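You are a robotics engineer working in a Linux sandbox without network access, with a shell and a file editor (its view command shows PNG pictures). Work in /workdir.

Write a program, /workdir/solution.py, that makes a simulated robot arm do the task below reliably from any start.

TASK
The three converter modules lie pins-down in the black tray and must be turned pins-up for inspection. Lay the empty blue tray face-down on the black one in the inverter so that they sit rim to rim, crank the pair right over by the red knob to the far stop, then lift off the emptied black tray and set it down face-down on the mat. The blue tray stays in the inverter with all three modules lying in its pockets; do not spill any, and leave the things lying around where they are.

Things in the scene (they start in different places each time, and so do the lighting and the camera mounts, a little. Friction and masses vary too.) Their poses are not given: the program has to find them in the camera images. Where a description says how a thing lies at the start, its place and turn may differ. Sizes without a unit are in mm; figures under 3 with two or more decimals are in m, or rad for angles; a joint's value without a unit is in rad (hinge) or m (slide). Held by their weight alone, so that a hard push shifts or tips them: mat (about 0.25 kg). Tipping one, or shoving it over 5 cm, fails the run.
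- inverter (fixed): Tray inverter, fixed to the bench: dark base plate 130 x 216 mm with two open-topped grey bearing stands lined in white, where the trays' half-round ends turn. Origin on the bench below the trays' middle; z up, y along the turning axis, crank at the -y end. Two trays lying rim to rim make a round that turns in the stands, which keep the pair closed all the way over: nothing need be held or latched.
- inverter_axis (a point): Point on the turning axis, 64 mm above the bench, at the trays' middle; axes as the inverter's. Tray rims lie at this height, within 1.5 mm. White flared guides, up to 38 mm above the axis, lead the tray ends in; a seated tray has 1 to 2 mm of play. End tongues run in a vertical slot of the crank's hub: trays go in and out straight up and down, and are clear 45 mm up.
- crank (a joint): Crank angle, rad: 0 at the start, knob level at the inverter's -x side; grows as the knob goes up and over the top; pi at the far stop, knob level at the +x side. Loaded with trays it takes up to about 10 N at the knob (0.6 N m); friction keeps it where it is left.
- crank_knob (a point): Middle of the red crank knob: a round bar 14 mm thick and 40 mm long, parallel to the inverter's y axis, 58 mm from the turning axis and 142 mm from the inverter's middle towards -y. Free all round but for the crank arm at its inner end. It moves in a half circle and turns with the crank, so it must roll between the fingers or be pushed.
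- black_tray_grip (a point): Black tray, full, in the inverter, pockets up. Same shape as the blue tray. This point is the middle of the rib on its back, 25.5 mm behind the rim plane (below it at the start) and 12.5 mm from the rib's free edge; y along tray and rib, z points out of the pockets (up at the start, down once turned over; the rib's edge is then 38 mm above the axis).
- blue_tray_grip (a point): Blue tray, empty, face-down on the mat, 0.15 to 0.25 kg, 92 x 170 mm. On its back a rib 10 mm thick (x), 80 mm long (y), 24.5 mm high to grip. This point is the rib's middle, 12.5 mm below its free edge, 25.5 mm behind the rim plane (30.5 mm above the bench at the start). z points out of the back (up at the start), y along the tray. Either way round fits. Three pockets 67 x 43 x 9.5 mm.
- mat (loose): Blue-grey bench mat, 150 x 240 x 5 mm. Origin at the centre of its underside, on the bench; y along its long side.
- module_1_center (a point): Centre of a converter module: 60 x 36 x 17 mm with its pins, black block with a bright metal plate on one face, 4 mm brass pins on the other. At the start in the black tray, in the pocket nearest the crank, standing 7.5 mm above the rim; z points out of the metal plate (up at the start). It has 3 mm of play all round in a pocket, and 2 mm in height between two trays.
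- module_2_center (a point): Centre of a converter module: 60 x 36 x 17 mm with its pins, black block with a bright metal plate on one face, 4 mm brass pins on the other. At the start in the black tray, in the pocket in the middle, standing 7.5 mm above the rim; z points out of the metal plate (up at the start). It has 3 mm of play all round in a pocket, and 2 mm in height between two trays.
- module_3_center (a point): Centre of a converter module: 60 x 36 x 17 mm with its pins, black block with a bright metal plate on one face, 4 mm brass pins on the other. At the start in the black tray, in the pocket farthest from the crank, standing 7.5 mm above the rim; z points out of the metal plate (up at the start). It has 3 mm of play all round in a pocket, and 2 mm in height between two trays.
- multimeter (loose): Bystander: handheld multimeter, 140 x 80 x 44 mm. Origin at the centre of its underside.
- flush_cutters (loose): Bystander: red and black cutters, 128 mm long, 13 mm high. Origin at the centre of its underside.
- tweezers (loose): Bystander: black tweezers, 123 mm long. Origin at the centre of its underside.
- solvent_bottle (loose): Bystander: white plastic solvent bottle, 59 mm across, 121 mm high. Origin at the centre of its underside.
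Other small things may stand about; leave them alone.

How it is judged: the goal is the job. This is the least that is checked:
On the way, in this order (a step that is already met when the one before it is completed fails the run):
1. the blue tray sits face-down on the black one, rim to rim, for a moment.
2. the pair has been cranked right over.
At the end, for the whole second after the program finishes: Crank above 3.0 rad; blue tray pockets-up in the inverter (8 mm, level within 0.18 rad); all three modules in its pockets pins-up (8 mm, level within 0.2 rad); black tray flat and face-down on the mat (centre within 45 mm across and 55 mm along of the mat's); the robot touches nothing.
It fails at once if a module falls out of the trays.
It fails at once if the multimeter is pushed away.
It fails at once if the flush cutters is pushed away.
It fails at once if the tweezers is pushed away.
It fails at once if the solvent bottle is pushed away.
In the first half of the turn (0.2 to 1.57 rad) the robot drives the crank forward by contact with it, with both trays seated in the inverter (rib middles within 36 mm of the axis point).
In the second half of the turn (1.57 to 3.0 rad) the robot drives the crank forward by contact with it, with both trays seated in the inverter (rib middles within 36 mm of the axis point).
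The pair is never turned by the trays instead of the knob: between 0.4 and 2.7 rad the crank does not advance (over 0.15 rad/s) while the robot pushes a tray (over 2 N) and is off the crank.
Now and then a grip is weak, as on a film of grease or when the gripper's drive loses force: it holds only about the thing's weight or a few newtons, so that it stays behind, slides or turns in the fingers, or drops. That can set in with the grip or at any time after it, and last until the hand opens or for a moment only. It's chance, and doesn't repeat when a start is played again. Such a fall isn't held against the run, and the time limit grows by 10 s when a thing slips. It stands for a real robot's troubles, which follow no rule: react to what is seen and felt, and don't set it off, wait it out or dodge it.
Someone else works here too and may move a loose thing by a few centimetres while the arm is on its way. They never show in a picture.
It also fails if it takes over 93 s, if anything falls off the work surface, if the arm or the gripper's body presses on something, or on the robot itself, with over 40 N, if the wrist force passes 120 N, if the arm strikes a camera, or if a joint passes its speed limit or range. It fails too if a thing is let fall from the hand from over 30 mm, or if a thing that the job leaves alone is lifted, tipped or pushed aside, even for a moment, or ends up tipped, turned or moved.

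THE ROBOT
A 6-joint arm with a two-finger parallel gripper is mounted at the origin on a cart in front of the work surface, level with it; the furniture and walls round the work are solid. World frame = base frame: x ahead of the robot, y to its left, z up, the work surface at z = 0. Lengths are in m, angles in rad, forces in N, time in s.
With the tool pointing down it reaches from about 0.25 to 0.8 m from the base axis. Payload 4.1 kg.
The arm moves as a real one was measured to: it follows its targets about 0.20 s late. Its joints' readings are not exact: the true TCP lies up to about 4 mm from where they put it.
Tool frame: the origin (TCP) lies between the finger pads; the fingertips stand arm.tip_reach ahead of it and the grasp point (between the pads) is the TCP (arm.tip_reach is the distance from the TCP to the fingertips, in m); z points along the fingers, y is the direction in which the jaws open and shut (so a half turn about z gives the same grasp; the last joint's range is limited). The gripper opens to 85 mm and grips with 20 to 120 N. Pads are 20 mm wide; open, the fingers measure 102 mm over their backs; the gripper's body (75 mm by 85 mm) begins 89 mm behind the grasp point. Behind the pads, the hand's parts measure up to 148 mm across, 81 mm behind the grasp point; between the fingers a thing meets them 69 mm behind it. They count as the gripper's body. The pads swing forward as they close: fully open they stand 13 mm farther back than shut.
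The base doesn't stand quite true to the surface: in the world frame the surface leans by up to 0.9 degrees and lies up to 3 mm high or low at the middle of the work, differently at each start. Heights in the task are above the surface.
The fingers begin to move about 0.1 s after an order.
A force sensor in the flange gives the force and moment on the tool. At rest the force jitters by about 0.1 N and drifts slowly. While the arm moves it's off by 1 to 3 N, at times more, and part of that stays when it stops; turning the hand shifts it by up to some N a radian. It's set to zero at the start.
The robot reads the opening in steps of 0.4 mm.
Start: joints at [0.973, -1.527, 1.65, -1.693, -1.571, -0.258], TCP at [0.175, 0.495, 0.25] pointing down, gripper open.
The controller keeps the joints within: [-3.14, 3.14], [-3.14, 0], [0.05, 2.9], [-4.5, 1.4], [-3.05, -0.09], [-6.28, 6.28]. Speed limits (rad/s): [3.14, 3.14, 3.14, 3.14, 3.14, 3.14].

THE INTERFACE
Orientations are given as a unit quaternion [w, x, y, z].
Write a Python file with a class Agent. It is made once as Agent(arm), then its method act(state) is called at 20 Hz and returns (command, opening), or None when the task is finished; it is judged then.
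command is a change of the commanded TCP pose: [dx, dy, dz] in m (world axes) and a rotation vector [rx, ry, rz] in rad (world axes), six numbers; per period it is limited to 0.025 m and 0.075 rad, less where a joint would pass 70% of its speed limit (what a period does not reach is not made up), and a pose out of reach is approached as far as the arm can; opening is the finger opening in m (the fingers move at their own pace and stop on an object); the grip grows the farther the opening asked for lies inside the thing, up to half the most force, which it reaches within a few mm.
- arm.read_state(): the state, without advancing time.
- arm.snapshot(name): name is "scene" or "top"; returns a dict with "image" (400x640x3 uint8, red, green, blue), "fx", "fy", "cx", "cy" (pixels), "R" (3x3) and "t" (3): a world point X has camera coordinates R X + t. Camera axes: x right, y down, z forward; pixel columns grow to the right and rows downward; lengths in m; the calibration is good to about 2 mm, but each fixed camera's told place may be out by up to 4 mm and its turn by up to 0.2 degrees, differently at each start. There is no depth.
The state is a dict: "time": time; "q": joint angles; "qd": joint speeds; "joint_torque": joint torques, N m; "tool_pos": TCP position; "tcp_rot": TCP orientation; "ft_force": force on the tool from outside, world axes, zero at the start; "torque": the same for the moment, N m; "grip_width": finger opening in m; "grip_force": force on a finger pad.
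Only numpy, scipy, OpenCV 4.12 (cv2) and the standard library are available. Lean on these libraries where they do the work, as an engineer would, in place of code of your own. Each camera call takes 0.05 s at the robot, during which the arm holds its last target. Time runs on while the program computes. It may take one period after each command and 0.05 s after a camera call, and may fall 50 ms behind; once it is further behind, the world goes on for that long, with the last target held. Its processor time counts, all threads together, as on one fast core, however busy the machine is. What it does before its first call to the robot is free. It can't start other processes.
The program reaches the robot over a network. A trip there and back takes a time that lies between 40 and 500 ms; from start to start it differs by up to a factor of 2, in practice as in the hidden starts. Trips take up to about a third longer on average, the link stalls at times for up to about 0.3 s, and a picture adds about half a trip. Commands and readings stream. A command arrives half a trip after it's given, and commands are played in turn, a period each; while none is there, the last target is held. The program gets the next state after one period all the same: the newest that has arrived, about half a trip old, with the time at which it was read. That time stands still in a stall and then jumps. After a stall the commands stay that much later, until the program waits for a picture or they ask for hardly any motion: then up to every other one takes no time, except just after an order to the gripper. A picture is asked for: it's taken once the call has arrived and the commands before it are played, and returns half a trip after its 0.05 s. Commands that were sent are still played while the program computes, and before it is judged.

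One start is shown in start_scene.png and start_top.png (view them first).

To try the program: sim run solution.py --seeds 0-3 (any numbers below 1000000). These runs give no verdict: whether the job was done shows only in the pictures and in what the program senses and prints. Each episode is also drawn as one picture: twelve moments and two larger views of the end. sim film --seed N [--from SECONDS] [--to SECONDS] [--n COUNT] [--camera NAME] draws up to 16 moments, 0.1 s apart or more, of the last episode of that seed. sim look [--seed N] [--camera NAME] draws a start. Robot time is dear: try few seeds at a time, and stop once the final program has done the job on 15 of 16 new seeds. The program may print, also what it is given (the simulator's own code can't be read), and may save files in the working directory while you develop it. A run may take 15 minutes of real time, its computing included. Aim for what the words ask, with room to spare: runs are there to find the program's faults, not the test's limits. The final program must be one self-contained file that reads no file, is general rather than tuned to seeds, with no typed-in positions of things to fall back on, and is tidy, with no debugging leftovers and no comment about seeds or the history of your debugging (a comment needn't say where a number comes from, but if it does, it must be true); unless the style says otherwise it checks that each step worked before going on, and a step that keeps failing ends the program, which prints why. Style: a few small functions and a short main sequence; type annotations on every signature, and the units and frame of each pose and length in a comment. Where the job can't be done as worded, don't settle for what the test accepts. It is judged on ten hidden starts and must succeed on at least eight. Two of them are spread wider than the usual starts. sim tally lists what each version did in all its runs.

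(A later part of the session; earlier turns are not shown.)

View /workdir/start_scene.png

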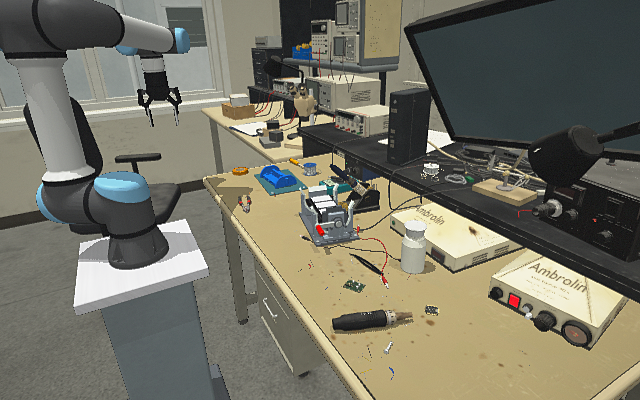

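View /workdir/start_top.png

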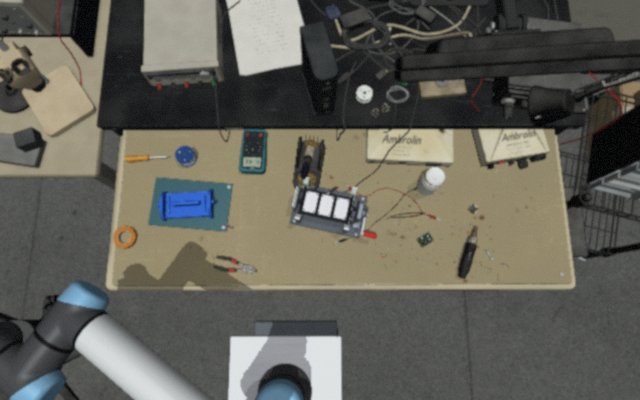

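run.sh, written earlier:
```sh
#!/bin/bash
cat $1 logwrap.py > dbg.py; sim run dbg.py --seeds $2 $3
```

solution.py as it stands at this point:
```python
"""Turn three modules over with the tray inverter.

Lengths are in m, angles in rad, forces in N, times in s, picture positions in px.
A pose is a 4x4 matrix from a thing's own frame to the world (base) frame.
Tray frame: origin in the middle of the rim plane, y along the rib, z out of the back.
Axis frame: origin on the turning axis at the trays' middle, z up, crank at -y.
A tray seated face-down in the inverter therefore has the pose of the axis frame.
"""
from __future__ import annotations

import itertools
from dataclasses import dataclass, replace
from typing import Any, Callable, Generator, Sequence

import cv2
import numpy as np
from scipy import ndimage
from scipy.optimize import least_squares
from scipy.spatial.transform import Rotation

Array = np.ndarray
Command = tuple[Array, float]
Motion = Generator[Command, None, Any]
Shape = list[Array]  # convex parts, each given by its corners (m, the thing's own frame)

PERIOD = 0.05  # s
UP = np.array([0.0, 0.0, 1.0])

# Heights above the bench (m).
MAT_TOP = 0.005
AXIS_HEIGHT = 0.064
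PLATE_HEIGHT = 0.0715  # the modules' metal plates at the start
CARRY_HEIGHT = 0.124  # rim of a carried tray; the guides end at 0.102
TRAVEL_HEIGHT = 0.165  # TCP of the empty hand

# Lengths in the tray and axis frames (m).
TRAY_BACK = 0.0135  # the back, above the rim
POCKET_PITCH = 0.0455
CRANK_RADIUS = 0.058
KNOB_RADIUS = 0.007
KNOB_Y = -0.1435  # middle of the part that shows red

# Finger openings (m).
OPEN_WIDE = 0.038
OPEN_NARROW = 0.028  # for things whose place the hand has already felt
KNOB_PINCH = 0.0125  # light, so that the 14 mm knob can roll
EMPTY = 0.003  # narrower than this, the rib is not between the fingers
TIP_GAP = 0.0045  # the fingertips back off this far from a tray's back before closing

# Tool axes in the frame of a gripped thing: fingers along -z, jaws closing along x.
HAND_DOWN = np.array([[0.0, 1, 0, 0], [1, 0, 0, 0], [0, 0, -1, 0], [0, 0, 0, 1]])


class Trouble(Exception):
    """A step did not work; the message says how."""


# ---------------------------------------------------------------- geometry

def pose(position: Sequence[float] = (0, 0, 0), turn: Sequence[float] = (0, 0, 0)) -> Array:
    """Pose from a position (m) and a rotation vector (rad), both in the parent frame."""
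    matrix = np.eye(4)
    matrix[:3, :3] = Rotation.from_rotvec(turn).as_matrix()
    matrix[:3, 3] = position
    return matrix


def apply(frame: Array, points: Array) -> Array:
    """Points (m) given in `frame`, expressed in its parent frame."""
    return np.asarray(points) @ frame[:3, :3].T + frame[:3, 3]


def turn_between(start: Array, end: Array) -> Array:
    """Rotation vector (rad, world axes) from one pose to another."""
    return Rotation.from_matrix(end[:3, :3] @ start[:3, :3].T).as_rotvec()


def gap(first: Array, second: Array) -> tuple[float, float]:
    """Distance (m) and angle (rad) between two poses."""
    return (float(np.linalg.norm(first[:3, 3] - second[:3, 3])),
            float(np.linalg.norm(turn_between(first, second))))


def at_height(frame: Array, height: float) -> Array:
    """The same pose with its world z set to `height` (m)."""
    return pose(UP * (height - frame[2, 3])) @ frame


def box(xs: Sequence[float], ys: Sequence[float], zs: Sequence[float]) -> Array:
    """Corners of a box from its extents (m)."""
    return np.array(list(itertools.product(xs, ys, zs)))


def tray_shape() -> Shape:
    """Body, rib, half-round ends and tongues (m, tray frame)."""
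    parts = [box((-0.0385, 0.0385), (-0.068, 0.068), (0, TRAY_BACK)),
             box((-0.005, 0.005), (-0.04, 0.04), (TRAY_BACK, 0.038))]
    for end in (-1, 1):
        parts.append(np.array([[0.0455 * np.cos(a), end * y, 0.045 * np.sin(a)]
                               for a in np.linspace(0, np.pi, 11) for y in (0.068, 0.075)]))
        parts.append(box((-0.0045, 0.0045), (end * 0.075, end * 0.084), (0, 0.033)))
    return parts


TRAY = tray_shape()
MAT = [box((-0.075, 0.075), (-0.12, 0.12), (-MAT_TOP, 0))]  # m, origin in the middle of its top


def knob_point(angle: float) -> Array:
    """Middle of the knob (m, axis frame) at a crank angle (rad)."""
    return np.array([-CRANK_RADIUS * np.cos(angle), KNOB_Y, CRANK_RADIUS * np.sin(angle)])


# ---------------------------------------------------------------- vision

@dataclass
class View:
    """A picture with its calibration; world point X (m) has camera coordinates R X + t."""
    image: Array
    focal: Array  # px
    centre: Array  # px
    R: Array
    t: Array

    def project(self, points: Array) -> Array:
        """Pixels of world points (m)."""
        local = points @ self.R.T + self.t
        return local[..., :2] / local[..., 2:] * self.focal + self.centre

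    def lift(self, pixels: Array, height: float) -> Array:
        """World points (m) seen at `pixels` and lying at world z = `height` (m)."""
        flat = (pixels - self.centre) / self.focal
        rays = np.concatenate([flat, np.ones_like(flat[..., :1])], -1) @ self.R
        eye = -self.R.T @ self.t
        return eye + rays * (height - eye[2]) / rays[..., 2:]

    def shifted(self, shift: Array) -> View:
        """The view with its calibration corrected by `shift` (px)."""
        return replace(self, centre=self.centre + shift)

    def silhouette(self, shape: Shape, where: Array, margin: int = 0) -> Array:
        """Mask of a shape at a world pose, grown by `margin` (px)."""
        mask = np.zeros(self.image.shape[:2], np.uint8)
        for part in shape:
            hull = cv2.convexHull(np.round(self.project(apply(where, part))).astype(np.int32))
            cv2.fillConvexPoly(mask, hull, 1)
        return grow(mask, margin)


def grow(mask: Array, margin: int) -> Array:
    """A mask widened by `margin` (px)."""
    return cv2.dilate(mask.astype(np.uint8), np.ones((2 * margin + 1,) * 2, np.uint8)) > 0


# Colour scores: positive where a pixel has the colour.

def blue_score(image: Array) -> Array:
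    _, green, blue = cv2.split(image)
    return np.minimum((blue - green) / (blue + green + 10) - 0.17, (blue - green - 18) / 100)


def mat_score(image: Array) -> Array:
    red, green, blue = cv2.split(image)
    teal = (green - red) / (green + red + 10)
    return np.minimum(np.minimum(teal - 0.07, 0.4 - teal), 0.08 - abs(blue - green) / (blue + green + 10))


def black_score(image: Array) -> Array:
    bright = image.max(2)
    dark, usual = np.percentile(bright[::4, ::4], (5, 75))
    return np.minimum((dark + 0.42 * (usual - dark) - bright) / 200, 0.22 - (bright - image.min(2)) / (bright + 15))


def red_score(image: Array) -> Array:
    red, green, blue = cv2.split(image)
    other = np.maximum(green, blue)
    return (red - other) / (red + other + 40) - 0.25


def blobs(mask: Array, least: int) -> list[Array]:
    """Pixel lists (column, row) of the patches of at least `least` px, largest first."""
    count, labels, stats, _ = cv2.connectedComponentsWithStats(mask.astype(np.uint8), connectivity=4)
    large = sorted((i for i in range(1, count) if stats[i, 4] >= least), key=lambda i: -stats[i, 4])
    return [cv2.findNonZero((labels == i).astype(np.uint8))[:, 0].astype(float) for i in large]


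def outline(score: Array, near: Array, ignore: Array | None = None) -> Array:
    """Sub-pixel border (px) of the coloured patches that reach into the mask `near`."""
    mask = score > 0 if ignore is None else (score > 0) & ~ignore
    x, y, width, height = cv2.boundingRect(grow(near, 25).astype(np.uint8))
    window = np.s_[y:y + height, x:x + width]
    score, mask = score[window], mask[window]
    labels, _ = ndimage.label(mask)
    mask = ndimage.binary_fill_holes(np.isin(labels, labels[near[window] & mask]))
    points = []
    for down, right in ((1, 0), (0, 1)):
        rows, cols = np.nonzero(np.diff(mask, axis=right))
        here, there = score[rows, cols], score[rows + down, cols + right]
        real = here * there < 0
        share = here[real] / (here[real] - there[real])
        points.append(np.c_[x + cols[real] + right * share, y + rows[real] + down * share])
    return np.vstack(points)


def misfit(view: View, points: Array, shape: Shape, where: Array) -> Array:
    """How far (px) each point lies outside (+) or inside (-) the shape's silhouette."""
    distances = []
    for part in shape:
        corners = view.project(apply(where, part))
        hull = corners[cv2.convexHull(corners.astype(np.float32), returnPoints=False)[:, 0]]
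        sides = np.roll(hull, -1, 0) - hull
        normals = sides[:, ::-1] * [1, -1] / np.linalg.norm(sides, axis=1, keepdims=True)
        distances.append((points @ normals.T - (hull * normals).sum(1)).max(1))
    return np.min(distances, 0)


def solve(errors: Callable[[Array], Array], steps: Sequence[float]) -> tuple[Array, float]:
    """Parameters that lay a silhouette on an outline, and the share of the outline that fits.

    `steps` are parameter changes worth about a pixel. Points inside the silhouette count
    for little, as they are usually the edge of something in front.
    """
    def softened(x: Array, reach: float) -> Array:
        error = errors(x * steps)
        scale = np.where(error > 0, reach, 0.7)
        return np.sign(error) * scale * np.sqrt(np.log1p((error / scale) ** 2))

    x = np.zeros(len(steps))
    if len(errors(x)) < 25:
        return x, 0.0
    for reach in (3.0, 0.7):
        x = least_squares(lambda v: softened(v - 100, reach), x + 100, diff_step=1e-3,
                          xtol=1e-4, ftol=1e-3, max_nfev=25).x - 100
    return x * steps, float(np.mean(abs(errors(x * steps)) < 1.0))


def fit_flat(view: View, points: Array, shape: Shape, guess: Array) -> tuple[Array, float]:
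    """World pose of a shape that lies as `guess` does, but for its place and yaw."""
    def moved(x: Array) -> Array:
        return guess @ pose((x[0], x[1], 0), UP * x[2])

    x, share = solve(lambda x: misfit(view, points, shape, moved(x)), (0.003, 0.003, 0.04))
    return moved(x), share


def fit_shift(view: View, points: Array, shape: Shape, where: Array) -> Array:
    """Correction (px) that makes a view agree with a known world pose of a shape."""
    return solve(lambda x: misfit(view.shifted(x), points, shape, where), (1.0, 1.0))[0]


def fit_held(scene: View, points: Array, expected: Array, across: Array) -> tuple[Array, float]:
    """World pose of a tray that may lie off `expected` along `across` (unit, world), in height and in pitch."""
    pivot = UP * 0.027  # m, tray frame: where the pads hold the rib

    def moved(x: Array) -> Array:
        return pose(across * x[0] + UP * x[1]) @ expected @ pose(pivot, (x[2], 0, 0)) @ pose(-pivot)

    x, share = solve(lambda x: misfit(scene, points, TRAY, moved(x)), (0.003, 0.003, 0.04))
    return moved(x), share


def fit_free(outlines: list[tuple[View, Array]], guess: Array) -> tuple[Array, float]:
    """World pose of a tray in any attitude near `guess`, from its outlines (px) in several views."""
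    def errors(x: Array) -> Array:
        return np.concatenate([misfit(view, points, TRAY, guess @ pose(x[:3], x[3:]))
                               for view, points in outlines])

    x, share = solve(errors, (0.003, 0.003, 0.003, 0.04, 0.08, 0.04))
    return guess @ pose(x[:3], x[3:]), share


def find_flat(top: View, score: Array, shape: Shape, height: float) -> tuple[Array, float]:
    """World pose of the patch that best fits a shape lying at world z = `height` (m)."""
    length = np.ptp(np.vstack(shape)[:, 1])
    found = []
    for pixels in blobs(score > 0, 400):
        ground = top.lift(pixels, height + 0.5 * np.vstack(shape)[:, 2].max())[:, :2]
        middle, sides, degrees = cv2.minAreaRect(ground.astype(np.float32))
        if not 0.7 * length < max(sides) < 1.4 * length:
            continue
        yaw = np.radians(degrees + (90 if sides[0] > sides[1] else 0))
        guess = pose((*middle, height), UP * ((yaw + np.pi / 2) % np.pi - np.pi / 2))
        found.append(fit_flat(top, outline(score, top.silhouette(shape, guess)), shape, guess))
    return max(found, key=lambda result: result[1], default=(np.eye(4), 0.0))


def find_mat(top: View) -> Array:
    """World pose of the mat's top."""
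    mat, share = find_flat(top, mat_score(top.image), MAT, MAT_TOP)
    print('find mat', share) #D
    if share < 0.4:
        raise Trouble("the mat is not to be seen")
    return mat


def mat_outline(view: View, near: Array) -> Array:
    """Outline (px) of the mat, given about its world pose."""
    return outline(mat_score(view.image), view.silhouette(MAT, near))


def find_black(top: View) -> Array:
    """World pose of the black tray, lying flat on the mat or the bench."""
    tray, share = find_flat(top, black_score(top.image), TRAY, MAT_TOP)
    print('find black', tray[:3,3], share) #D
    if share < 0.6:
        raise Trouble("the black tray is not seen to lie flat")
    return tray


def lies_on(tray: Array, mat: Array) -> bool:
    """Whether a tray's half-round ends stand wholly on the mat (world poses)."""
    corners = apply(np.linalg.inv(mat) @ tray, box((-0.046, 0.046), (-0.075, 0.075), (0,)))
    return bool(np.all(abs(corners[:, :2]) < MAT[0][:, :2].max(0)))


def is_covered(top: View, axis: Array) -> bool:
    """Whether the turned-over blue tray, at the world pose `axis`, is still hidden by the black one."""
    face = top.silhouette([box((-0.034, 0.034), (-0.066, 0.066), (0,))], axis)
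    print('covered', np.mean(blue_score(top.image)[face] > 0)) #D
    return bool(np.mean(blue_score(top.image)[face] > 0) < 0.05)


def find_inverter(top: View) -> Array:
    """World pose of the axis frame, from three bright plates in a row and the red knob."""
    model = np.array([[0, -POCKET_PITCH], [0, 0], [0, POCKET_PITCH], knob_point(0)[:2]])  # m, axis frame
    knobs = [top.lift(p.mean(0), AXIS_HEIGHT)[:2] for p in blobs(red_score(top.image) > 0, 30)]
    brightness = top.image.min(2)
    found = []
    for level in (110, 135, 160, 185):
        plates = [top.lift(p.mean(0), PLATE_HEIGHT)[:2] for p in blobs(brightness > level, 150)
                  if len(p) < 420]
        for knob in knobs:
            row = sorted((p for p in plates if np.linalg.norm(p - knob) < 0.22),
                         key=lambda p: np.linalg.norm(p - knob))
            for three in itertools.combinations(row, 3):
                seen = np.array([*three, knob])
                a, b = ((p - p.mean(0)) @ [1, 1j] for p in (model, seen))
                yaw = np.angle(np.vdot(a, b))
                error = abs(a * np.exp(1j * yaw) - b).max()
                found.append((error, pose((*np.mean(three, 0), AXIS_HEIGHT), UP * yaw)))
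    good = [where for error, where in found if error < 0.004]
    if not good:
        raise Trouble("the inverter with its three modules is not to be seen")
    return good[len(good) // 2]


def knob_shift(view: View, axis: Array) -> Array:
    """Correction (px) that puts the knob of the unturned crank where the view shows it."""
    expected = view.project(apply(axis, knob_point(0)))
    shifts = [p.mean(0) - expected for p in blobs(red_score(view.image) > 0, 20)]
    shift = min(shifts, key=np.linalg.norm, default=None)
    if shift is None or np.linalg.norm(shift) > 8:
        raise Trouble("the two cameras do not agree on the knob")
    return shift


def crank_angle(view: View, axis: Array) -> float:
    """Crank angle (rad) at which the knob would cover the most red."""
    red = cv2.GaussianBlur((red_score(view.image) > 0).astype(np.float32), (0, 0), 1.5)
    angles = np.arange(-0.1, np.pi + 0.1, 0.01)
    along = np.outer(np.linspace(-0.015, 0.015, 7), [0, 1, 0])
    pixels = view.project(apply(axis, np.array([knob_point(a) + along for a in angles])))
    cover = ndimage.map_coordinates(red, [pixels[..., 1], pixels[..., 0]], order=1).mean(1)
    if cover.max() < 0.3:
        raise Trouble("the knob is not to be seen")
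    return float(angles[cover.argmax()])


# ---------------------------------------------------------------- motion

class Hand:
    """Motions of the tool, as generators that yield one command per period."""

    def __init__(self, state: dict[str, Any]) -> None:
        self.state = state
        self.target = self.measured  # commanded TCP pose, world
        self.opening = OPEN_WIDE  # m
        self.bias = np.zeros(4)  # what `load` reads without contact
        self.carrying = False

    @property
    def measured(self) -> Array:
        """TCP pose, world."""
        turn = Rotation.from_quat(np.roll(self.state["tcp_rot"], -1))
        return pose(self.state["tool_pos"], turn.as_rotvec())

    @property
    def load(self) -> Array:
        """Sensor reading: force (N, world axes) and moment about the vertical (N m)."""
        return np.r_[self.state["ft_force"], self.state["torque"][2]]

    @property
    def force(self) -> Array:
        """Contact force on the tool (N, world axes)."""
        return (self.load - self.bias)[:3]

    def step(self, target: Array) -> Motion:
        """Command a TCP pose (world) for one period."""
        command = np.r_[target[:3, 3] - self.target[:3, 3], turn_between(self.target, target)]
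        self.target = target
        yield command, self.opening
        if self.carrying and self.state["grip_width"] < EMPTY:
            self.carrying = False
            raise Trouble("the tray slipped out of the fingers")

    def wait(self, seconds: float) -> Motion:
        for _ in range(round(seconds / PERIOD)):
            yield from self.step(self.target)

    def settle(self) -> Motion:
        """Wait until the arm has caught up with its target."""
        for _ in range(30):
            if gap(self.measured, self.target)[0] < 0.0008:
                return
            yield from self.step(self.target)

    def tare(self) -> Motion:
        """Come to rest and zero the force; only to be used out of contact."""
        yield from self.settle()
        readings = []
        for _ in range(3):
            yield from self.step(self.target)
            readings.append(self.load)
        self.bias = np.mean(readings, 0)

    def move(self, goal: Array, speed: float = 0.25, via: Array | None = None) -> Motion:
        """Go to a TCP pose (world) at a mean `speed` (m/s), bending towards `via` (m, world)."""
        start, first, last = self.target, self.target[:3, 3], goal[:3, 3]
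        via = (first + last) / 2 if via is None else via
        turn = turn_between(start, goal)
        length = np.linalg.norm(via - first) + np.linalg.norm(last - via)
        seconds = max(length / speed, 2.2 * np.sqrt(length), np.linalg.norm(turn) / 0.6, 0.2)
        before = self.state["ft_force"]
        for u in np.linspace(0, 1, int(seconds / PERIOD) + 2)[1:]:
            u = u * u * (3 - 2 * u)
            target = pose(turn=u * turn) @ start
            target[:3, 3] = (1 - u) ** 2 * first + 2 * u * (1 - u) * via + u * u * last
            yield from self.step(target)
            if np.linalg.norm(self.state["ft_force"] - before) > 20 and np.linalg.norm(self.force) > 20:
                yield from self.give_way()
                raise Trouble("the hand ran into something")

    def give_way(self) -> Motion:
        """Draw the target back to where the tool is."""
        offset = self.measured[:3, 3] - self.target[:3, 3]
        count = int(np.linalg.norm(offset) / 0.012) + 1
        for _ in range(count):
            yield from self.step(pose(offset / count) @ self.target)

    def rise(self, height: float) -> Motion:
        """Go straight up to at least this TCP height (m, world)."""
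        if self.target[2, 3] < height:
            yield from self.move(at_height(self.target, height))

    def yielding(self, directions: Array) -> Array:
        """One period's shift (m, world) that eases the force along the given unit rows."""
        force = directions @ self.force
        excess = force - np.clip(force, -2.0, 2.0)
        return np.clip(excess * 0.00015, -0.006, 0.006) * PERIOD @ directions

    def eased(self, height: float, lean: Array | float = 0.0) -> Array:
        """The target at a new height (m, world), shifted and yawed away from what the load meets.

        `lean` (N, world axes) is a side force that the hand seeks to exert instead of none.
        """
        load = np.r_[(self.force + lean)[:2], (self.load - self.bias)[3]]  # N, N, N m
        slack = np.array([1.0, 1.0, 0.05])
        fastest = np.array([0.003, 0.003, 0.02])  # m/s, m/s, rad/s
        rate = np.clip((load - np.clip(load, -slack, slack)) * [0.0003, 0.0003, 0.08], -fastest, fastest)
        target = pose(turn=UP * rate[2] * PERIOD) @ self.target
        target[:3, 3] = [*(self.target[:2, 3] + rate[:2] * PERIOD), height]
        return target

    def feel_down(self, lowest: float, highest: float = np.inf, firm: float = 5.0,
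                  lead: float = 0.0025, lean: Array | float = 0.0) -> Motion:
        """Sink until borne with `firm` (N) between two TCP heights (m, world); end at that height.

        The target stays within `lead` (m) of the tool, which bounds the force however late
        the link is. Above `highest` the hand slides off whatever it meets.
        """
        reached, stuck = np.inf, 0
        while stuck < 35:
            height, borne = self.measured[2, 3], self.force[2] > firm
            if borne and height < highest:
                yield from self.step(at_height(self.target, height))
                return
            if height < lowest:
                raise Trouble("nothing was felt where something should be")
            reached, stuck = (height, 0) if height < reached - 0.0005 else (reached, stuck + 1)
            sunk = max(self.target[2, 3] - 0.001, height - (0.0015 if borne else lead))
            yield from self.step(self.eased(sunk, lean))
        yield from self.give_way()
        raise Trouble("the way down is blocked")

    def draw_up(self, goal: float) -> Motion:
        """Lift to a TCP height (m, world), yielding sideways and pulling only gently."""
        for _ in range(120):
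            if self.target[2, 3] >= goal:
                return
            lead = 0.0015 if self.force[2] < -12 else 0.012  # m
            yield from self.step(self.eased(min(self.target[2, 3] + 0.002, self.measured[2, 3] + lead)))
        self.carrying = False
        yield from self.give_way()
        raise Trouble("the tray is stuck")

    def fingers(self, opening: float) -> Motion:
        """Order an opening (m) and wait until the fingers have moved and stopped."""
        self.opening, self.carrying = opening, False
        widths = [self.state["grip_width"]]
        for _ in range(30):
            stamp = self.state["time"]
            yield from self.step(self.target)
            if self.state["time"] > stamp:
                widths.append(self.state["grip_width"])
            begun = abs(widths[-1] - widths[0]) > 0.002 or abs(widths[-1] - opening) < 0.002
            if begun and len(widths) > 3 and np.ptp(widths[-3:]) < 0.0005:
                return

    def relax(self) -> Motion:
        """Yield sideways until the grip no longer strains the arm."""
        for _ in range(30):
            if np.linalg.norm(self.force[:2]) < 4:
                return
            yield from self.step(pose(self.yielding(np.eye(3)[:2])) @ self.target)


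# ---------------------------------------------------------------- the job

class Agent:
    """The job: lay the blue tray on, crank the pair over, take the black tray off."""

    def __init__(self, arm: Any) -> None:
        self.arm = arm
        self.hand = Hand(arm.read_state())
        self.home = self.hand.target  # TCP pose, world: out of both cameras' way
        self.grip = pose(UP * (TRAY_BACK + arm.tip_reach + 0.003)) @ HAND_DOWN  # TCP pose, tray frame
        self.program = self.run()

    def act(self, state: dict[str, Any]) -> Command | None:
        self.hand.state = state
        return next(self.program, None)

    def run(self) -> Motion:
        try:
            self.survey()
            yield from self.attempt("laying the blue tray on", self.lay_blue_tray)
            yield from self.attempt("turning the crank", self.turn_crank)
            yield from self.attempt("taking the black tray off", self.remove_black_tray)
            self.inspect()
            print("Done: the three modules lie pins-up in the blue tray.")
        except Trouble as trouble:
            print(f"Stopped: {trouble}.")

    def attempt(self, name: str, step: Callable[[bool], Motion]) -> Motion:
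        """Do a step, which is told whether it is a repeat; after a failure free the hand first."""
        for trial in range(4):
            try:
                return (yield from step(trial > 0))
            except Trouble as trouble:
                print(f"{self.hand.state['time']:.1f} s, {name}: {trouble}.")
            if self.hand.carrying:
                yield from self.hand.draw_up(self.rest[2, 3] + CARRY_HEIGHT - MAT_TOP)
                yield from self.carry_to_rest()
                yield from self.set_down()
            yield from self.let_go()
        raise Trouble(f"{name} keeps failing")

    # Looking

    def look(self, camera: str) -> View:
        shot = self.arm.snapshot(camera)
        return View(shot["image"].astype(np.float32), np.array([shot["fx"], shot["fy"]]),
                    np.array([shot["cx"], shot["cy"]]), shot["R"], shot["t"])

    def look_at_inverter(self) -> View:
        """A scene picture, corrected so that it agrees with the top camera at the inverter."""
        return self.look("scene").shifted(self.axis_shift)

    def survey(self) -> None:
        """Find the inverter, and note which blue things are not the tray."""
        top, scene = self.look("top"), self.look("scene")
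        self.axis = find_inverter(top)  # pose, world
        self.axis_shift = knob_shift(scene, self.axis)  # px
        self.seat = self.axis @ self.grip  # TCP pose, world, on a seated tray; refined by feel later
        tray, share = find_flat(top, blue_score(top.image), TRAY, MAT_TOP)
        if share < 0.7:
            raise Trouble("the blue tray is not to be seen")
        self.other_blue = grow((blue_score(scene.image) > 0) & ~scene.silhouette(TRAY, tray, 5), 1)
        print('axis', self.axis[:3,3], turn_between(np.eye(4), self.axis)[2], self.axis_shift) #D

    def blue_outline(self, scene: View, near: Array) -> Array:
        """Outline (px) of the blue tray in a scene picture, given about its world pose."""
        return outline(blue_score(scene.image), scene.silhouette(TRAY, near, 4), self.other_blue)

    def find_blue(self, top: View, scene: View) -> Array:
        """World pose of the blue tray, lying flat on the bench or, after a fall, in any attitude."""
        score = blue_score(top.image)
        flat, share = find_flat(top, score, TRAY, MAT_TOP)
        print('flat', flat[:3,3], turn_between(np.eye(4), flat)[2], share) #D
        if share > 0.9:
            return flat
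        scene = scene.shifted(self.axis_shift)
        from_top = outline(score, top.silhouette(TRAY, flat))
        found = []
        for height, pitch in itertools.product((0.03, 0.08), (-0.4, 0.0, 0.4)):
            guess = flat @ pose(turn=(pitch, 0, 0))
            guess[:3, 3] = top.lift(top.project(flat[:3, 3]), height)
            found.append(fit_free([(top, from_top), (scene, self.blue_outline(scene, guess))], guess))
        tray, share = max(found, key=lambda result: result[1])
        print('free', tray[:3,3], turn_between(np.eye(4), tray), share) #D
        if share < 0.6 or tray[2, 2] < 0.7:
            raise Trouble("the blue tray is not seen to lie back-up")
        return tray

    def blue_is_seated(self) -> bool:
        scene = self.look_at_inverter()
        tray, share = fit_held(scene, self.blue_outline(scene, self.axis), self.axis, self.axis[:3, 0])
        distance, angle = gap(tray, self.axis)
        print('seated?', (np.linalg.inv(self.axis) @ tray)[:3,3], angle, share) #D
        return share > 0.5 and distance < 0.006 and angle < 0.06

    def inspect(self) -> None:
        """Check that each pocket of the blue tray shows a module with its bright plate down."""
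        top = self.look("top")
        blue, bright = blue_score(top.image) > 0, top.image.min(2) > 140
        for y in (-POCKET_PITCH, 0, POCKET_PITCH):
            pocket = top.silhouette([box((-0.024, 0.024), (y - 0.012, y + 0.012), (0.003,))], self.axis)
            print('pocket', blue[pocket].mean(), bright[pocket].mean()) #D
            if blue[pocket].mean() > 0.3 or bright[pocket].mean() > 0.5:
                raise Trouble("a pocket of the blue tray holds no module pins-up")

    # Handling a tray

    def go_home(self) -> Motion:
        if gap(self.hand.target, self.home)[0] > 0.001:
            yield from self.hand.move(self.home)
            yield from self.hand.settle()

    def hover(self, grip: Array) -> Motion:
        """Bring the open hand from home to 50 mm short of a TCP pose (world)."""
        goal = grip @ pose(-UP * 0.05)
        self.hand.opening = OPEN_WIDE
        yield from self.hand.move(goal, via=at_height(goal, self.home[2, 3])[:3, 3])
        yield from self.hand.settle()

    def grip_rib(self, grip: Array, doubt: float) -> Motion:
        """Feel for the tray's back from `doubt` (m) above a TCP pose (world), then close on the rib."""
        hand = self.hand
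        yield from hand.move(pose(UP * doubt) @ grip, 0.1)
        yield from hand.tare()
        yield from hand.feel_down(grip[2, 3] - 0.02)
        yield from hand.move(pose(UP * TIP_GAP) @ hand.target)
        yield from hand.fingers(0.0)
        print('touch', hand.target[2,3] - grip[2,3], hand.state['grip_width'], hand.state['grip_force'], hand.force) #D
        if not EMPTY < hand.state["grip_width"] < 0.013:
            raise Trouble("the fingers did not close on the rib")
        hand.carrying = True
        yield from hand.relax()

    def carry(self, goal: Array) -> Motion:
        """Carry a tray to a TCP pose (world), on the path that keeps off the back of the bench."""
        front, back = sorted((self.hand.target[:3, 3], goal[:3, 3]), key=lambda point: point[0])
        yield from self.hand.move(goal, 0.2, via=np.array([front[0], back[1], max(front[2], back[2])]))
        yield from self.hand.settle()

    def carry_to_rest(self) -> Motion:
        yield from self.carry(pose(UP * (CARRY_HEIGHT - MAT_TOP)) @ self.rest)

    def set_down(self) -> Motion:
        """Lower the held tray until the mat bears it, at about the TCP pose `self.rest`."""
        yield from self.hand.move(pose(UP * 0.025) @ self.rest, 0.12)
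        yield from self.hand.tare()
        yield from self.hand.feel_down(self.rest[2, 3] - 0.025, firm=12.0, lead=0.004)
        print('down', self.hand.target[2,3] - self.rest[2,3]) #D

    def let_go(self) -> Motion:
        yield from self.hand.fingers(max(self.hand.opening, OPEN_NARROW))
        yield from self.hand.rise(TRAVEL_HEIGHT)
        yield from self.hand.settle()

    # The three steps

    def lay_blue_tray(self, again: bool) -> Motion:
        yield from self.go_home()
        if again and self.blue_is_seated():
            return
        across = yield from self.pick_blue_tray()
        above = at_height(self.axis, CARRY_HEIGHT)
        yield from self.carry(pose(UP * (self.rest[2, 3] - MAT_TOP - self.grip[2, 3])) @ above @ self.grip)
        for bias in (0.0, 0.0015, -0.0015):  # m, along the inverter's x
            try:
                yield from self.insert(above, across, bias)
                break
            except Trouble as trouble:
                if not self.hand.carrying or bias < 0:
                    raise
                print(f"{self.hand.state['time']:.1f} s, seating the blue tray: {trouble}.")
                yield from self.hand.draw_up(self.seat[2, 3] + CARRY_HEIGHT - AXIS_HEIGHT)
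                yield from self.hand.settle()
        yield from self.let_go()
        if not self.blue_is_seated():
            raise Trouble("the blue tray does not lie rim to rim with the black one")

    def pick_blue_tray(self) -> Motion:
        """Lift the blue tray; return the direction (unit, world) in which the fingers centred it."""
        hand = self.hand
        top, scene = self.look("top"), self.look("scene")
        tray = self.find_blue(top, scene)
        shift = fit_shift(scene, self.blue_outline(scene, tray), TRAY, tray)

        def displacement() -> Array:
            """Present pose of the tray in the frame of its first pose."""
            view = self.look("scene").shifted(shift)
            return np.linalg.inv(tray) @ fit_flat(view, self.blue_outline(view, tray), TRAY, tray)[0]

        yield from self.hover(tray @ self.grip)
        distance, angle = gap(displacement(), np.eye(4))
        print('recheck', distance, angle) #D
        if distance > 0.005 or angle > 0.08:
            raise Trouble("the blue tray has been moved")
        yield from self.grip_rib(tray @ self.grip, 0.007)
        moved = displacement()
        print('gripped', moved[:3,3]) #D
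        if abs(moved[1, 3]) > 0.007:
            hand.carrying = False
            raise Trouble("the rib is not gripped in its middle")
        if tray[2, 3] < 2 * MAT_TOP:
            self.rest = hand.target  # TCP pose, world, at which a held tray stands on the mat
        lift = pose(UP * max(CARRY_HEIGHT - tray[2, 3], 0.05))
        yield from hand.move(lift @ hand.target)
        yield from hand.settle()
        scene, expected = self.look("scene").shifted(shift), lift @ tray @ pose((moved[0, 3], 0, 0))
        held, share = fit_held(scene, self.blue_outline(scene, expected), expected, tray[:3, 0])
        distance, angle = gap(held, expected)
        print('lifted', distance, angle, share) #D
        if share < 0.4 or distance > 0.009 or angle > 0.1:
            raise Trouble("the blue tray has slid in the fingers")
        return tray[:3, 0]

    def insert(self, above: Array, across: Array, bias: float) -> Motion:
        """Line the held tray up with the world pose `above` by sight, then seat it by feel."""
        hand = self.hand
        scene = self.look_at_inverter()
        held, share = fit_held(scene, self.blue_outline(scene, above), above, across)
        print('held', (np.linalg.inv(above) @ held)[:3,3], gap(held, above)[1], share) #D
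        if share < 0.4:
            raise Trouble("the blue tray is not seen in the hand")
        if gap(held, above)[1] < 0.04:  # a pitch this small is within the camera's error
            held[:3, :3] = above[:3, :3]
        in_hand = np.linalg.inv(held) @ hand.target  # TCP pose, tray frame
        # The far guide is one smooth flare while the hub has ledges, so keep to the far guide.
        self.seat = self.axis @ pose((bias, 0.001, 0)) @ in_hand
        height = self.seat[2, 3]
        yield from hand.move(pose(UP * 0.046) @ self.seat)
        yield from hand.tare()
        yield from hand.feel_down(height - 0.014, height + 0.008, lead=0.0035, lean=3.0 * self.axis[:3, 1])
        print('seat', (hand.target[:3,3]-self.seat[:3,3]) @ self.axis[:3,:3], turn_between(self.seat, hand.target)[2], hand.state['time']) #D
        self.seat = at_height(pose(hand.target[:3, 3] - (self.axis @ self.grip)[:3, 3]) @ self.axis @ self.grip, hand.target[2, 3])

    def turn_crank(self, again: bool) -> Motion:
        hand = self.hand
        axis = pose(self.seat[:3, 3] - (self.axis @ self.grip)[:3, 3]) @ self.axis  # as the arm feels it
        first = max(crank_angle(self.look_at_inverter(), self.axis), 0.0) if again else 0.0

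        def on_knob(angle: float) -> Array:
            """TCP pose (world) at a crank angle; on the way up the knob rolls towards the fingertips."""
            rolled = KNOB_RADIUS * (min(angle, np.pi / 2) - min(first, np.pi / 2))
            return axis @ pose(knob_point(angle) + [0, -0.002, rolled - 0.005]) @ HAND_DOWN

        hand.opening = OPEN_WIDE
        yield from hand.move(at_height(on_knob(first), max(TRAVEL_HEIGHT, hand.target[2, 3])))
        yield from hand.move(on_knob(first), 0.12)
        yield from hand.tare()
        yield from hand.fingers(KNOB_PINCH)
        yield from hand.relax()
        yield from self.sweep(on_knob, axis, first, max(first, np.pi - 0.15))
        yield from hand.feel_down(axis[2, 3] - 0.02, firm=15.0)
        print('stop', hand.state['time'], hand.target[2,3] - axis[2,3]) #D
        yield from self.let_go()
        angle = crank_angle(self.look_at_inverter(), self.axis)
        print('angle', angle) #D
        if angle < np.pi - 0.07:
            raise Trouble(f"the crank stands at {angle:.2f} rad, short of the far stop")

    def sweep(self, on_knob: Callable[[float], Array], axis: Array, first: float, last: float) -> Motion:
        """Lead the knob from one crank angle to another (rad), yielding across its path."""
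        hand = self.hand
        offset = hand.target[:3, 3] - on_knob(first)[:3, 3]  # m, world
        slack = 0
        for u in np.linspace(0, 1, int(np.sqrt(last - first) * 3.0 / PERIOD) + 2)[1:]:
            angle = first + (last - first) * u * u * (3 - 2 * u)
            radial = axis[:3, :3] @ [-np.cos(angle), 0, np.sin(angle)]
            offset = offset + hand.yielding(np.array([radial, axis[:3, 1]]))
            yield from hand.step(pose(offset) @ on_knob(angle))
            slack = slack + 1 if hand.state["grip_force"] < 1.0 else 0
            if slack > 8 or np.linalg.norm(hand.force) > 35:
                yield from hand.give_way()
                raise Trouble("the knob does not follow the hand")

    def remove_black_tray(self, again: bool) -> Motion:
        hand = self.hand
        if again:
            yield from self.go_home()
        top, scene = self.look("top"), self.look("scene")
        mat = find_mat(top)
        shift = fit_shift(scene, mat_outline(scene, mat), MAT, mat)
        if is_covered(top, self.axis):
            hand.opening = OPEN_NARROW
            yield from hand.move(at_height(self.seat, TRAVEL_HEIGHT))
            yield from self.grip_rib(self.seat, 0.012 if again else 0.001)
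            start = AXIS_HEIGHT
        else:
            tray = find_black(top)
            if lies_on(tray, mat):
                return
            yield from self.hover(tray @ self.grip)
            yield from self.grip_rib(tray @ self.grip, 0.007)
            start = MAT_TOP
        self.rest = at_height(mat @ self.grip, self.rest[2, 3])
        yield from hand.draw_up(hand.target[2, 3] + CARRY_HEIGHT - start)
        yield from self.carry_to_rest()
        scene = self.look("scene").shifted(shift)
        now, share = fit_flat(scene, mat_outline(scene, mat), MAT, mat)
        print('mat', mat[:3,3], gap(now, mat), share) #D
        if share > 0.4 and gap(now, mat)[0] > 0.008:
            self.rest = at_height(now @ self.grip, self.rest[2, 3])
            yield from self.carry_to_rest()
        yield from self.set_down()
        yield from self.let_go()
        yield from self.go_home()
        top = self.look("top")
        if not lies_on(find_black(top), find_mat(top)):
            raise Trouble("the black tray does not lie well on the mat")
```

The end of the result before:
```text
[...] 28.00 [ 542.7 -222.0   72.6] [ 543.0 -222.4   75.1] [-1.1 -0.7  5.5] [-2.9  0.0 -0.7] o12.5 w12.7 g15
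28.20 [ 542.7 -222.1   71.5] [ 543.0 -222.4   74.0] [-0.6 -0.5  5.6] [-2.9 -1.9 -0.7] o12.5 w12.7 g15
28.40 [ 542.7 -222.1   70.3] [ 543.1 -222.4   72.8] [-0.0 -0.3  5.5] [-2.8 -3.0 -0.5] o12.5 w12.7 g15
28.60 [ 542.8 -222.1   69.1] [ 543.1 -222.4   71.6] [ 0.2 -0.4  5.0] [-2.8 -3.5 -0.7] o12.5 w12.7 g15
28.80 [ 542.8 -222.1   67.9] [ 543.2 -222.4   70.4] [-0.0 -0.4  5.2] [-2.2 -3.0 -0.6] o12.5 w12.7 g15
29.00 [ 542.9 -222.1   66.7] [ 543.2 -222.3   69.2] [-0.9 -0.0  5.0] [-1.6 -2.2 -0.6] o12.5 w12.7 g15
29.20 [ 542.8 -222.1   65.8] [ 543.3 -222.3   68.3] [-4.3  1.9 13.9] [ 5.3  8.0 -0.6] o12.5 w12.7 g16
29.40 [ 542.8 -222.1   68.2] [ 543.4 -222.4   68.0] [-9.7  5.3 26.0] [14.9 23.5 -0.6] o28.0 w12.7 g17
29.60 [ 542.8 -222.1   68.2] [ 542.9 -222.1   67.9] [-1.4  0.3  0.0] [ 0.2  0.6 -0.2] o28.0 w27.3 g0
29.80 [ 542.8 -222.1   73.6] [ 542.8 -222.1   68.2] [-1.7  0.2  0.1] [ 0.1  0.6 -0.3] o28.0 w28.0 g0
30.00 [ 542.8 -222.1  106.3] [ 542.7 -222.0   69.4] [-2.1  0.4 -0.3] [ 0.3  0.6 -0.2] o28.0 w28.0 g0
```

```bash
cd /workdir; python3 - <<'E'
s=open('solution.py').read()
def rep(a,b):
    global s
    assert a in s,a
    s=s.replace(a,b)
rep("teal - 0.07","teal - 0.06")
rep('''def find_black(top: View) -> Array:
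    """World pose of the black tray, lying flat on the mat or the bench."""
    tray, share = find_flat(top, black_score(top.image), TRAY, MAT_TOP)''','''def find_black(top: View, ignore: Array) -> Array:
    """World pose of the black tray, lying flat on the mat or the bench outside the mask `ignore`."""
    tray, share = find_flat(top, np.where(ignore, -1, black_score(top.image)), TRAY, MAT_TOP)''')
s=s.replace("find_black(top)","find_black(top, self.other_black)")
rep('''        print('axis',''','''        self.other_black = grow(ndimage.binary_opening(black_score(top.image) > 0, np.ones((4, 4))), 2)
        self.other_black &= ~top.silhouette(TRAY, tray, 8)
        print('axis',''')
rep("note which blue things are not the tray","note the blue and black things that are not trays")
rep('''        self.seat = self.axis @ pose((bias, 0.001, 0)) @ in_hand
        height = self.seat[2, 3]
        yield from hand.move(pose(UP * 0.046) @ self.seat)
''','''        goal = self.axis @ pose((bias, 0.0015, 0)) @ in_hand
        self.seat[:3, 3], height = goal[:3, 3], goal[2, 3]
        yield from hand.move(pose(UP * 0.046) @ goal)
''')
rep("        self.seat = at_height(pose(hand.target[:3, 3] - (self.axis @ self.grip)[:3, 3]) @ self.axis @ self.grip, hand.target[2, 3])","        self.seat[:3, 3] = hand.target[:3, 3]")
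open('solution.py','w').write(s)
E
./run.sh solution.py 20-27 | grep -vE "pocket|find mat|covered 0.0$|drawn"
```

```text
seed 20: ran (86.18 s, 0.84 s of it while the program computed)
  peaks (forces smoothed over 0.04 s; joint_speed as a share of its limit): {'wrist_N': 32.22, 'joint_speed': 0.39}
  printed:
    LOG logs/r008.pkl
    axis [ 0.4701 -0.095   0.064 ] 0.017019533095719266 [-0.5773 -1.8242]
    flat [0.5472 0.2911 0.005 ] 0.20149878187199333 1.0
    recheck 0.0004969852161808624 0.0018659423428204211
    touch -0.0020894072972855796 0.005984 62.40375965076964 [0.8121 0.0902 0.0841]
    gripped [0.0006 0.0004 0.    ]
    lifted 0.0011635608029209152 0.019952679363122457 0.8175675675675675
    held [ 0.0051  0.0001 -0.0065] 0.029446454719972624 0.7938144329896907
    seat [0.0007 0.0047 0.0079] -0.020477201686260812 20.7917
    seated? [-0.0007 -0.0043  0.0086] 0.1616218552321175 0.7696629213483146
    22.2 s, laying the blue tray on: the blue tray does not lie rim to rim with the black one.
    seated? [-0.0008 -0.0043  0.0086] 0.16130669978391893 0.7307692307692307
    flat [ 0.4828 -0.1008  0.005 ] 0.00780860902782508 0.5769230769230769
    free [ 0.4702 -0.0969  0.0719] [-0.1718 -0.01   -0.0113] 0.8846153846153846
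    recheck 0.0005471636958287598 0.0018001230936630452
    touch 0.0018149171651387908 0.004488 62.709686653047356 [-1.5056  0.2493  0.9884]
    gripped [-0.0066 -0.01    0.    ]
    33.2 s, laying the blue tray on: the rib is not gripped in its middle.
    seated? [ 0.0045 -0.0002 -0.0046] 0.007746375745157366 0.6634615384615384
    flat [ 0.4843 -0.1014  0.005 ] -0.00994016924255903 0.5255102040816326
    free [ 0.4731 -0.0963  0.0603] [-0.0184  0.0448 -0.0005] 0.812807881773399
    recheck 0.0001699452775671236 0.007482688623082367
    touch 0.002286544493592335 0.005984 63.11496729042119 [-20.4955   0.6082  18.2886]
    gripped [0.0003 0.0003 0.    ]
    lifted 0.00035444923412287414 0.006225182377600617 0.7580645161290323
    held [ 0.0024 -0.0003 -0.004 ] 0.009107420033734572 0.7760416666666666
    seat [0.0006 0.0028 0.0048] -0.0023138375291030353 54.95
    seated? [ 0.0026 -0.0004 -0.0037] 0.014010552037355524 0.6683937823834197
    stop 65.325 0.009822794122391995
    angle 3.129999999999998
    touch -0.006747907049354823 0.0056099999999999995 62.132866841275245 [ 0.759  -0.4374 -1.3378]
    mat [0.5439 0.2868 0.005 ] (0.009042860683121785, 0.0037436127148930604) 0.5969387755102041
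    down 0.001124052279408816
    find black [0.5449 0.2934 0.005 ] 0.883177570093458
    Done: the three modules lie pins-up in the blue tray.
seed 21: ran (51.42 s, 0.17 s of it while the program computed)
  peaks (forces smoothed over 0.04 s; joint_speed as a share of its limit): {'wrist_N': 37.21, 'joint_speed': 0.33}
  printed:
    LOG logs/r010.pkl
    axis [ 0.4883 -0.1171  0.064 ] -0.1773248892260138 [-0.983  -2.9524]
    flat [0.4444 0.1862 0.005 ] 0.1183001860918394 0.9894736842105263
    recheck 0.0002036243263204412 0.006817129498862174
    touch 0.0010334681854063457 0.005984 62.70226685156273 [ 0.1573 -0.2561  2.353 ]
    gripped [0.0072 0.0001 0.    ]
    lifted 0.005181560844217264 0.023578700600946266 0.7875
    held [ 0.0082  0.0033 -0.0112] 0.028673907165176052 0.7461928934010152
    seat [ 0.0008  0.0035 -0.0033] -0.0033015436060485417 17.8667
    seated? [ 0.0002 -0.0003 -0.0039] 0.0108218395256182 0.7180851063829787
    stop 30.5333 0.0038374209172144375
    angle 3.1399999999999983
    touch -0.00720427125927553 0.0056099999999999995 62.239129012450576 [ 0.2151 -0.0683 -1.996 ]
    mat [0.4642 0.1987 0.005 ] (0.006507216492013136, 0.0050126633961593845) 0.7320574162679426
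    down 0.00048026897239175637
    find black [0.4708 0.1997 0.005 ] 0.9742268041237113
    Done: the three modules lie pins-up in the blue tray.
seed 22: ran (50.83 s, 0.17 s of it while the program computed)
  peaks (forces smoothed over 0.04 s; joint_speed as a share of its limit): {'wrist_N': 30.41, 'joint_speed': 0.29}
  printed:
    LOG logs/r009.pkl
    axis [ 0.4386 -0.0826  0.064 ] 0.067356727780776 [-1.2323 -0.159 ]
    flat [0.5439 0.2986 0.005 ] -0.33469207774676557 0.9903846153846154
    recheck 0.001021720727389208 0.004562624871507589
    touch -0.002750784931782671 0.005984 62.521810764446855 [0.2942 0.2006 0.0427]
    gripped [0.0016 0.0013 0.    ]
    lifted 0.0011167073457169477 0.03196015607560013 0.6329113924050633
    held [ 0.0048 -0.0027 -0.0042] 0.024471626174306493 0.735
    seat [ 0.0006  0.0026 -0.0014] -7.270391572412129e-05 17.4833
    seated? [ 0.0011  0.0001 -0.0042] 0.0043772113190874515 0.6173469387755102
    stop 30.6917 0.00229371947878923
    angle 3.169999999999998
    touch -0.0017869756565069977 0.0056099999999999995 62.08453687140718 [ 0.004  -0.2328 -1.6943]
    mat [0.544  0.2865 0.005 ] (0.00815197618226495, 0.004319704676286735) 0.655
    down 0.0009182521837823795
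    find black [0.5472 0.2915 0.005 ] 0.8605769230769231
    Done: the three modules lie pins-up in the blue tray.
seed 23: ran (49.29 s, 0.13 s of it while the program computed)
  peaks (forces smoothed over 0.04 s; joint_speed as a share of its limit): {'wrist_N': 37.85, 'joint_speed': 0.32}
  printed:
    LOG logs/r007.pkl
    axis [ 0.4642 -0.1388  0.064 ] -0.16974915129921228 [-1.3056 -2.1433]
    flat [0.509  0.1995 0.005 ] 0.1735047971656842 0.9950980392156863
    recheck 0.0011111849607611884 0.002890122052988326
    touch 0.0005322603571275633 0.005984 62.42061735849347 [ 0.3554 -0.411  -0.228 ]
    gripped [0.0057 0.001  0.    ]
    lifted 0.002133783703679664 0.02109419218488654 0.7933333333333333
    held [ 0.0062  0.0015 -0.0044] 0.026497511884869592 0.7193877551020408
    seat [ 0.0002  0.0024 -0.004 ] -0.00066821514531395 17.225
    seated? [ 0.0007 -0.0003 -0.0028] 0.011912394686730183 0.717391304347826
    stop 30.45 0.0029954332571702214
    angle 3.1199999999999983
    touch 0.0015763645017533717 0.0056099999999999995 62.158162068226375 [ 0.8806 -0.7395 -2.1163]
    mat [0.4951 0.1722 0.005 ] (0.005152517020814207, 0.009099636768438021) 0.6898148148148148
    down 0.0012093174114844243
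    find black [0.5009 0.171  0.005 ] 0.9166666666666666
    Done: the three modules lie pins-up in the blue tray.
seed 24: ran (51.16 s, 0.18 s of it while the program computed)
  peaks (forces smoothed over 0.04 s; joint_speed as a share of its limit): {'wrist_N': 32.49, 'joint_speed': 0.31}
  printed:
    LOG logs/r011.pkl
    axis [ 0.4976 -0.185   0.064 ] 0.0027603189252411162 [1.5102 2.737 ]
    flat [0.5343 0.2297 0.005 ] 0.1707918239023502 0.9797979797979798
    recheck 0.00029934872466958195 0.002135457964769223
    touch 0.004867579768614669 0.005984 62.4569095345214 [ 0.7061 -0.4145 -0.3221]
    gripped [0.0009 0.0004 0.    ]
    lifted 0.0011671212761982768 0.0028252213610090848 0.775
    held [0.001  0.0002 0.0057] 0.00017219744592750886 0.7706422018348624
    seat [ 0.0005  0.0027 -0.0017] -5.7804523142029144e-05 17.1583
    seated? [-0.0001  0.0003 -0.0005] 0.009766453526251554 0.6517857142857143
    stop 31.15 0.0030086662421930227
    angle 3.1199999999999983
    touch 0.0017222023893448124 0.0056099999999999995 62.132770512253046 [ 1.4796 -0.2238 -2.5486]
    mat [0.5381 0.256  0.005 ] (0.0003181595739751391, 5.7383112419415054e-05) 0.9840425531914894
    down 0.001705022511292481
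    find black [0.5386 0.2544 0.005 ] 0.8894472361809045
    Done: the three modules lie pins-up in the blue tray.
seed 25: ran (52.93 s, 0.29 s of it while the program computed)
  peaks (forces smoothed over 0.04 s; joint_speed as a share of its limit): {'wrist_N': 37.24, 'joint_speed': 0.3}
  printed:
    LOG logs/r012.pkl
    axis [ 0.5036 -0.0132  0.064 ] -0.11876561881677926 [ 0.4522 -0.0486]
    flat [0.4843 0.2466 0.005 ] -0.07027150907120905 0.9842105263157894
    recheck 0.0012163359144277829 0.007501503023896683
    touch -0.0002589296649060033 0.005984 62.65773582694237 [0.4778 0.0295 1.9694]
    gripped [-0.0018  0.0013  0.    ]
    lifted 0.0006991141295140152 0.019178159443566756 0.7571428571428571
    held [ 0.0019 -0.0003 -0.003 ] 0.01569433723581085 0.7884615384615384
    seat [0.0012 0.0033 0.0008] -0.009002915575712244 17.7167
    seated? [ 0.0018 -0.0003 -0.0033] 0.01084413089908878 0.6309523809523809
    stop 30.4 0.0038434561172073917
    angle 3.169999999999998
    touch -0.0038352174022441288 0.0056099999999999995 62.14824206661433 [ 0.5934 -0.2219 -2.1011]
    mat [0.4786 0.2508 0.005 ] (0.008249681056991117, 0.013129372418947023) 0.5380952380952381
    down 0.008185982034606493
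    find black [0.4449 0.2464 0.005 ] 0.266839378238342
    49.1 s, taking the black tray off: the black tray is not seen to lie flat.
    covered 0.29646017699115046
    find black [0.4448 0.2469 0.005 ] 0.30569948186528495
    49.5 s, taking the black tray off: the black tray is not seen to lie flat.
    covered 0.2991150442477876
    find black [0.4447 0.2463 0.005 ] 0.2682926829268293
    50.2 s, taking the black tray off: the black tray is not seen to lie flat.
    covered 0.3017699115044248
    find black [0.4448 0.2467 0.005 ] 0.27900552486187846
    50.8 s, taking the black tray off: the black tray is not seen to lie flat.
    Stopped: taking the black tray off keeps failing.
seed 26: stopped at 93.01 s: out of time (93.01 s, 0.75 s of it while the program computed)
  peaks (forces smoothed over 0.04 s; joint_speed as a share of its limit): {'wrist_N': 21.24, 'joint_speed': 0.39}
  printed:
    LOG logs/r013.pkl
    axis [ 0.5611 -0.2049  0.064 ] 0.10612821656013274 [-0.4107  0.4663]
    flat [0.4896 0.2882 0.005 ] 0.15849788850051053 0.9896907216494846
    recheck 7.137224411583544e-05 0.0029074758955351886
    touch -0.0037653650368421263 0.005984 62.531139347702265 [ 0.4431 -0.3896  1.2704]
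    gripped [-0.0006 -0.0002  0.    ]
    lifted 0.0007719738217452169 0.010048034592058457 0.8108108108108109
    held [ 0.0029 -0.0001 -0.0053] 0.010840072077414789 0.7808219178082192
    19.0 s, seating the blue tray: the way down is blocked.
    held [-0.0001 -0.0001  0.0026] 0.0035261210562822502 0.7677725118483413
    seat [0.0002 0.0022 0.0053] -0.018882113233378704 25.6833
    seated? [ 0.0052  0.     -0.0053] 0.00048450440466297096 0.6367521367521367
    27.2 s, laying the blue tray on: the blue tray does not lie rim to rim with the black one.
    seated? [ 0.0051  0.     -0.0049] 0.001098494334078168 0.6282051282051282
    flat [ 0.5769 -0.2152  0.005 ] 0.11012184346447076 0.7476190476190476
    free [ 0.5628 -0.2074  0.0605] [-0.0119  0.0532  0.0916] 0.7882882882882883
    recheck 0.0006041525331735705 8.610807119167199e-05
    touch 0.00042600257667282926 0.005984 62.514820948223644 [ 0.0869 -0.0591  0.1215]
    gripped [0.0013 0.001  0.    ]
    lifted 0.001556508808370303 0.0010012713690707637 0.7782608695652173
    held [ 0.0009  0.     -0.003 ] 0.0019599648429624496 0.7777777777777778
    seat [0.0014 0.0026 0.0063] -0.012287887708967838 47.1333
    seated? [ 0.0047 -0.     -0.0049] 0.00033480867938578734 0.6260869565217392
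    48.7 s, laying the blue tray on: the blue tray does not lie rim to rim with the black one.
    seated? [ 0.0047  0.     -0.0046] 3.4222467002109633e-06 0.6239316239316239
    flat [ 0.5769 -0.2154  0.005 ] 0.11074556724125917 0.7722772277227723
    free [ 0.5627 -0.2075  0.0606] [-0.0119  0.0519  0.0947] 0.7831050228310502
    recheck 0.0005681886438732589 0.0014125530397905298
    touch 0.00033027222754589136 0.005984 62.51009849453112 [ 0.5611  0.2323 -0.0704]
    gripped [0.0012 0.0009 0.    ]
    lifted 0.0014332302383451023 3.1570366167557014e-05 0.7743362831858407
    held [ 0.0007  0.0001 -0.0028] 0.003984699094021381 0.7636363636363637
    seat [0.001  0.0023 0.0065] -0.012715567884803172 68.6083
    seated? [ 0.0034 -0.     -0.0043] 0.00016842481830792622 0.6391304347826087
    stop 81.15 0.0019213783796012546
    angle 3.1599999999999984
    touch -0.007321678293639972 0.0056099999999999995 62.1498738163973 [ 2.8685 -0.4992 -2.708 ]
seed 27: ran (59.73 s, 0.2 s of it while the program computed)
  peaks (forces smoothed over 0.04 s; joint_speed as a share of its limit): {'wrist_N': 29.22, 'joint_speed': 0.32}
  printed:
    LOG logs/r014.pkl
    axis [ 0.4223 -0.1804  0.064 ] 0.06348061141386127 [-1.6727  0.1961]
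    flat [0.5177 0.3237 0.005 ] 0.057713195395798604 1.0
    recheck 0.0003879606316041042 0.00927007995758516
    touch 0.006200567011813041 0.005984 62.44297047145665 [ 0.3219 -0.4028 -0.3019]
    gripped [ 0.0046 -0.0006  0.    ]
    lifted 0.0010025656699443025 0.006005060459688139 0.7785714285714286
    held [ 0.0101 -0.0003  0.0033] 0.008940030288958381 0.7614678899082569
    19.0 s, seating the blue tray: the way down is blocked.
    held [-0.0021 -0.0003  0.0025] 0.011656375554973123 0.7117117117117117
    seat [ 0.0001  0.0021 -0.0001] -0.009078133427889096 26.5417
    seated? [ 0.0019  0.0003 -0.0018] 0.009354128820195911 0.6697247706422018
    stop 38.85 0.003393266325641575
    angle 3.1199999999999983
    touch -0.0009120012805025751 0.0056099999999999995 62.02788376773242 [-0.0757 -0.36   -1.8236]
    mat [0.5064 0.3037 0.005 ] (0.0012256936646065342, 0.0072646740584781325) 0.9831460674157303
    down 0.0009937892044995233
    find black [0.5122 0.2984 0.005 ] 0.7079646017699115
    Done: the three modules lie pins-up in the blue tray.
8 run
```

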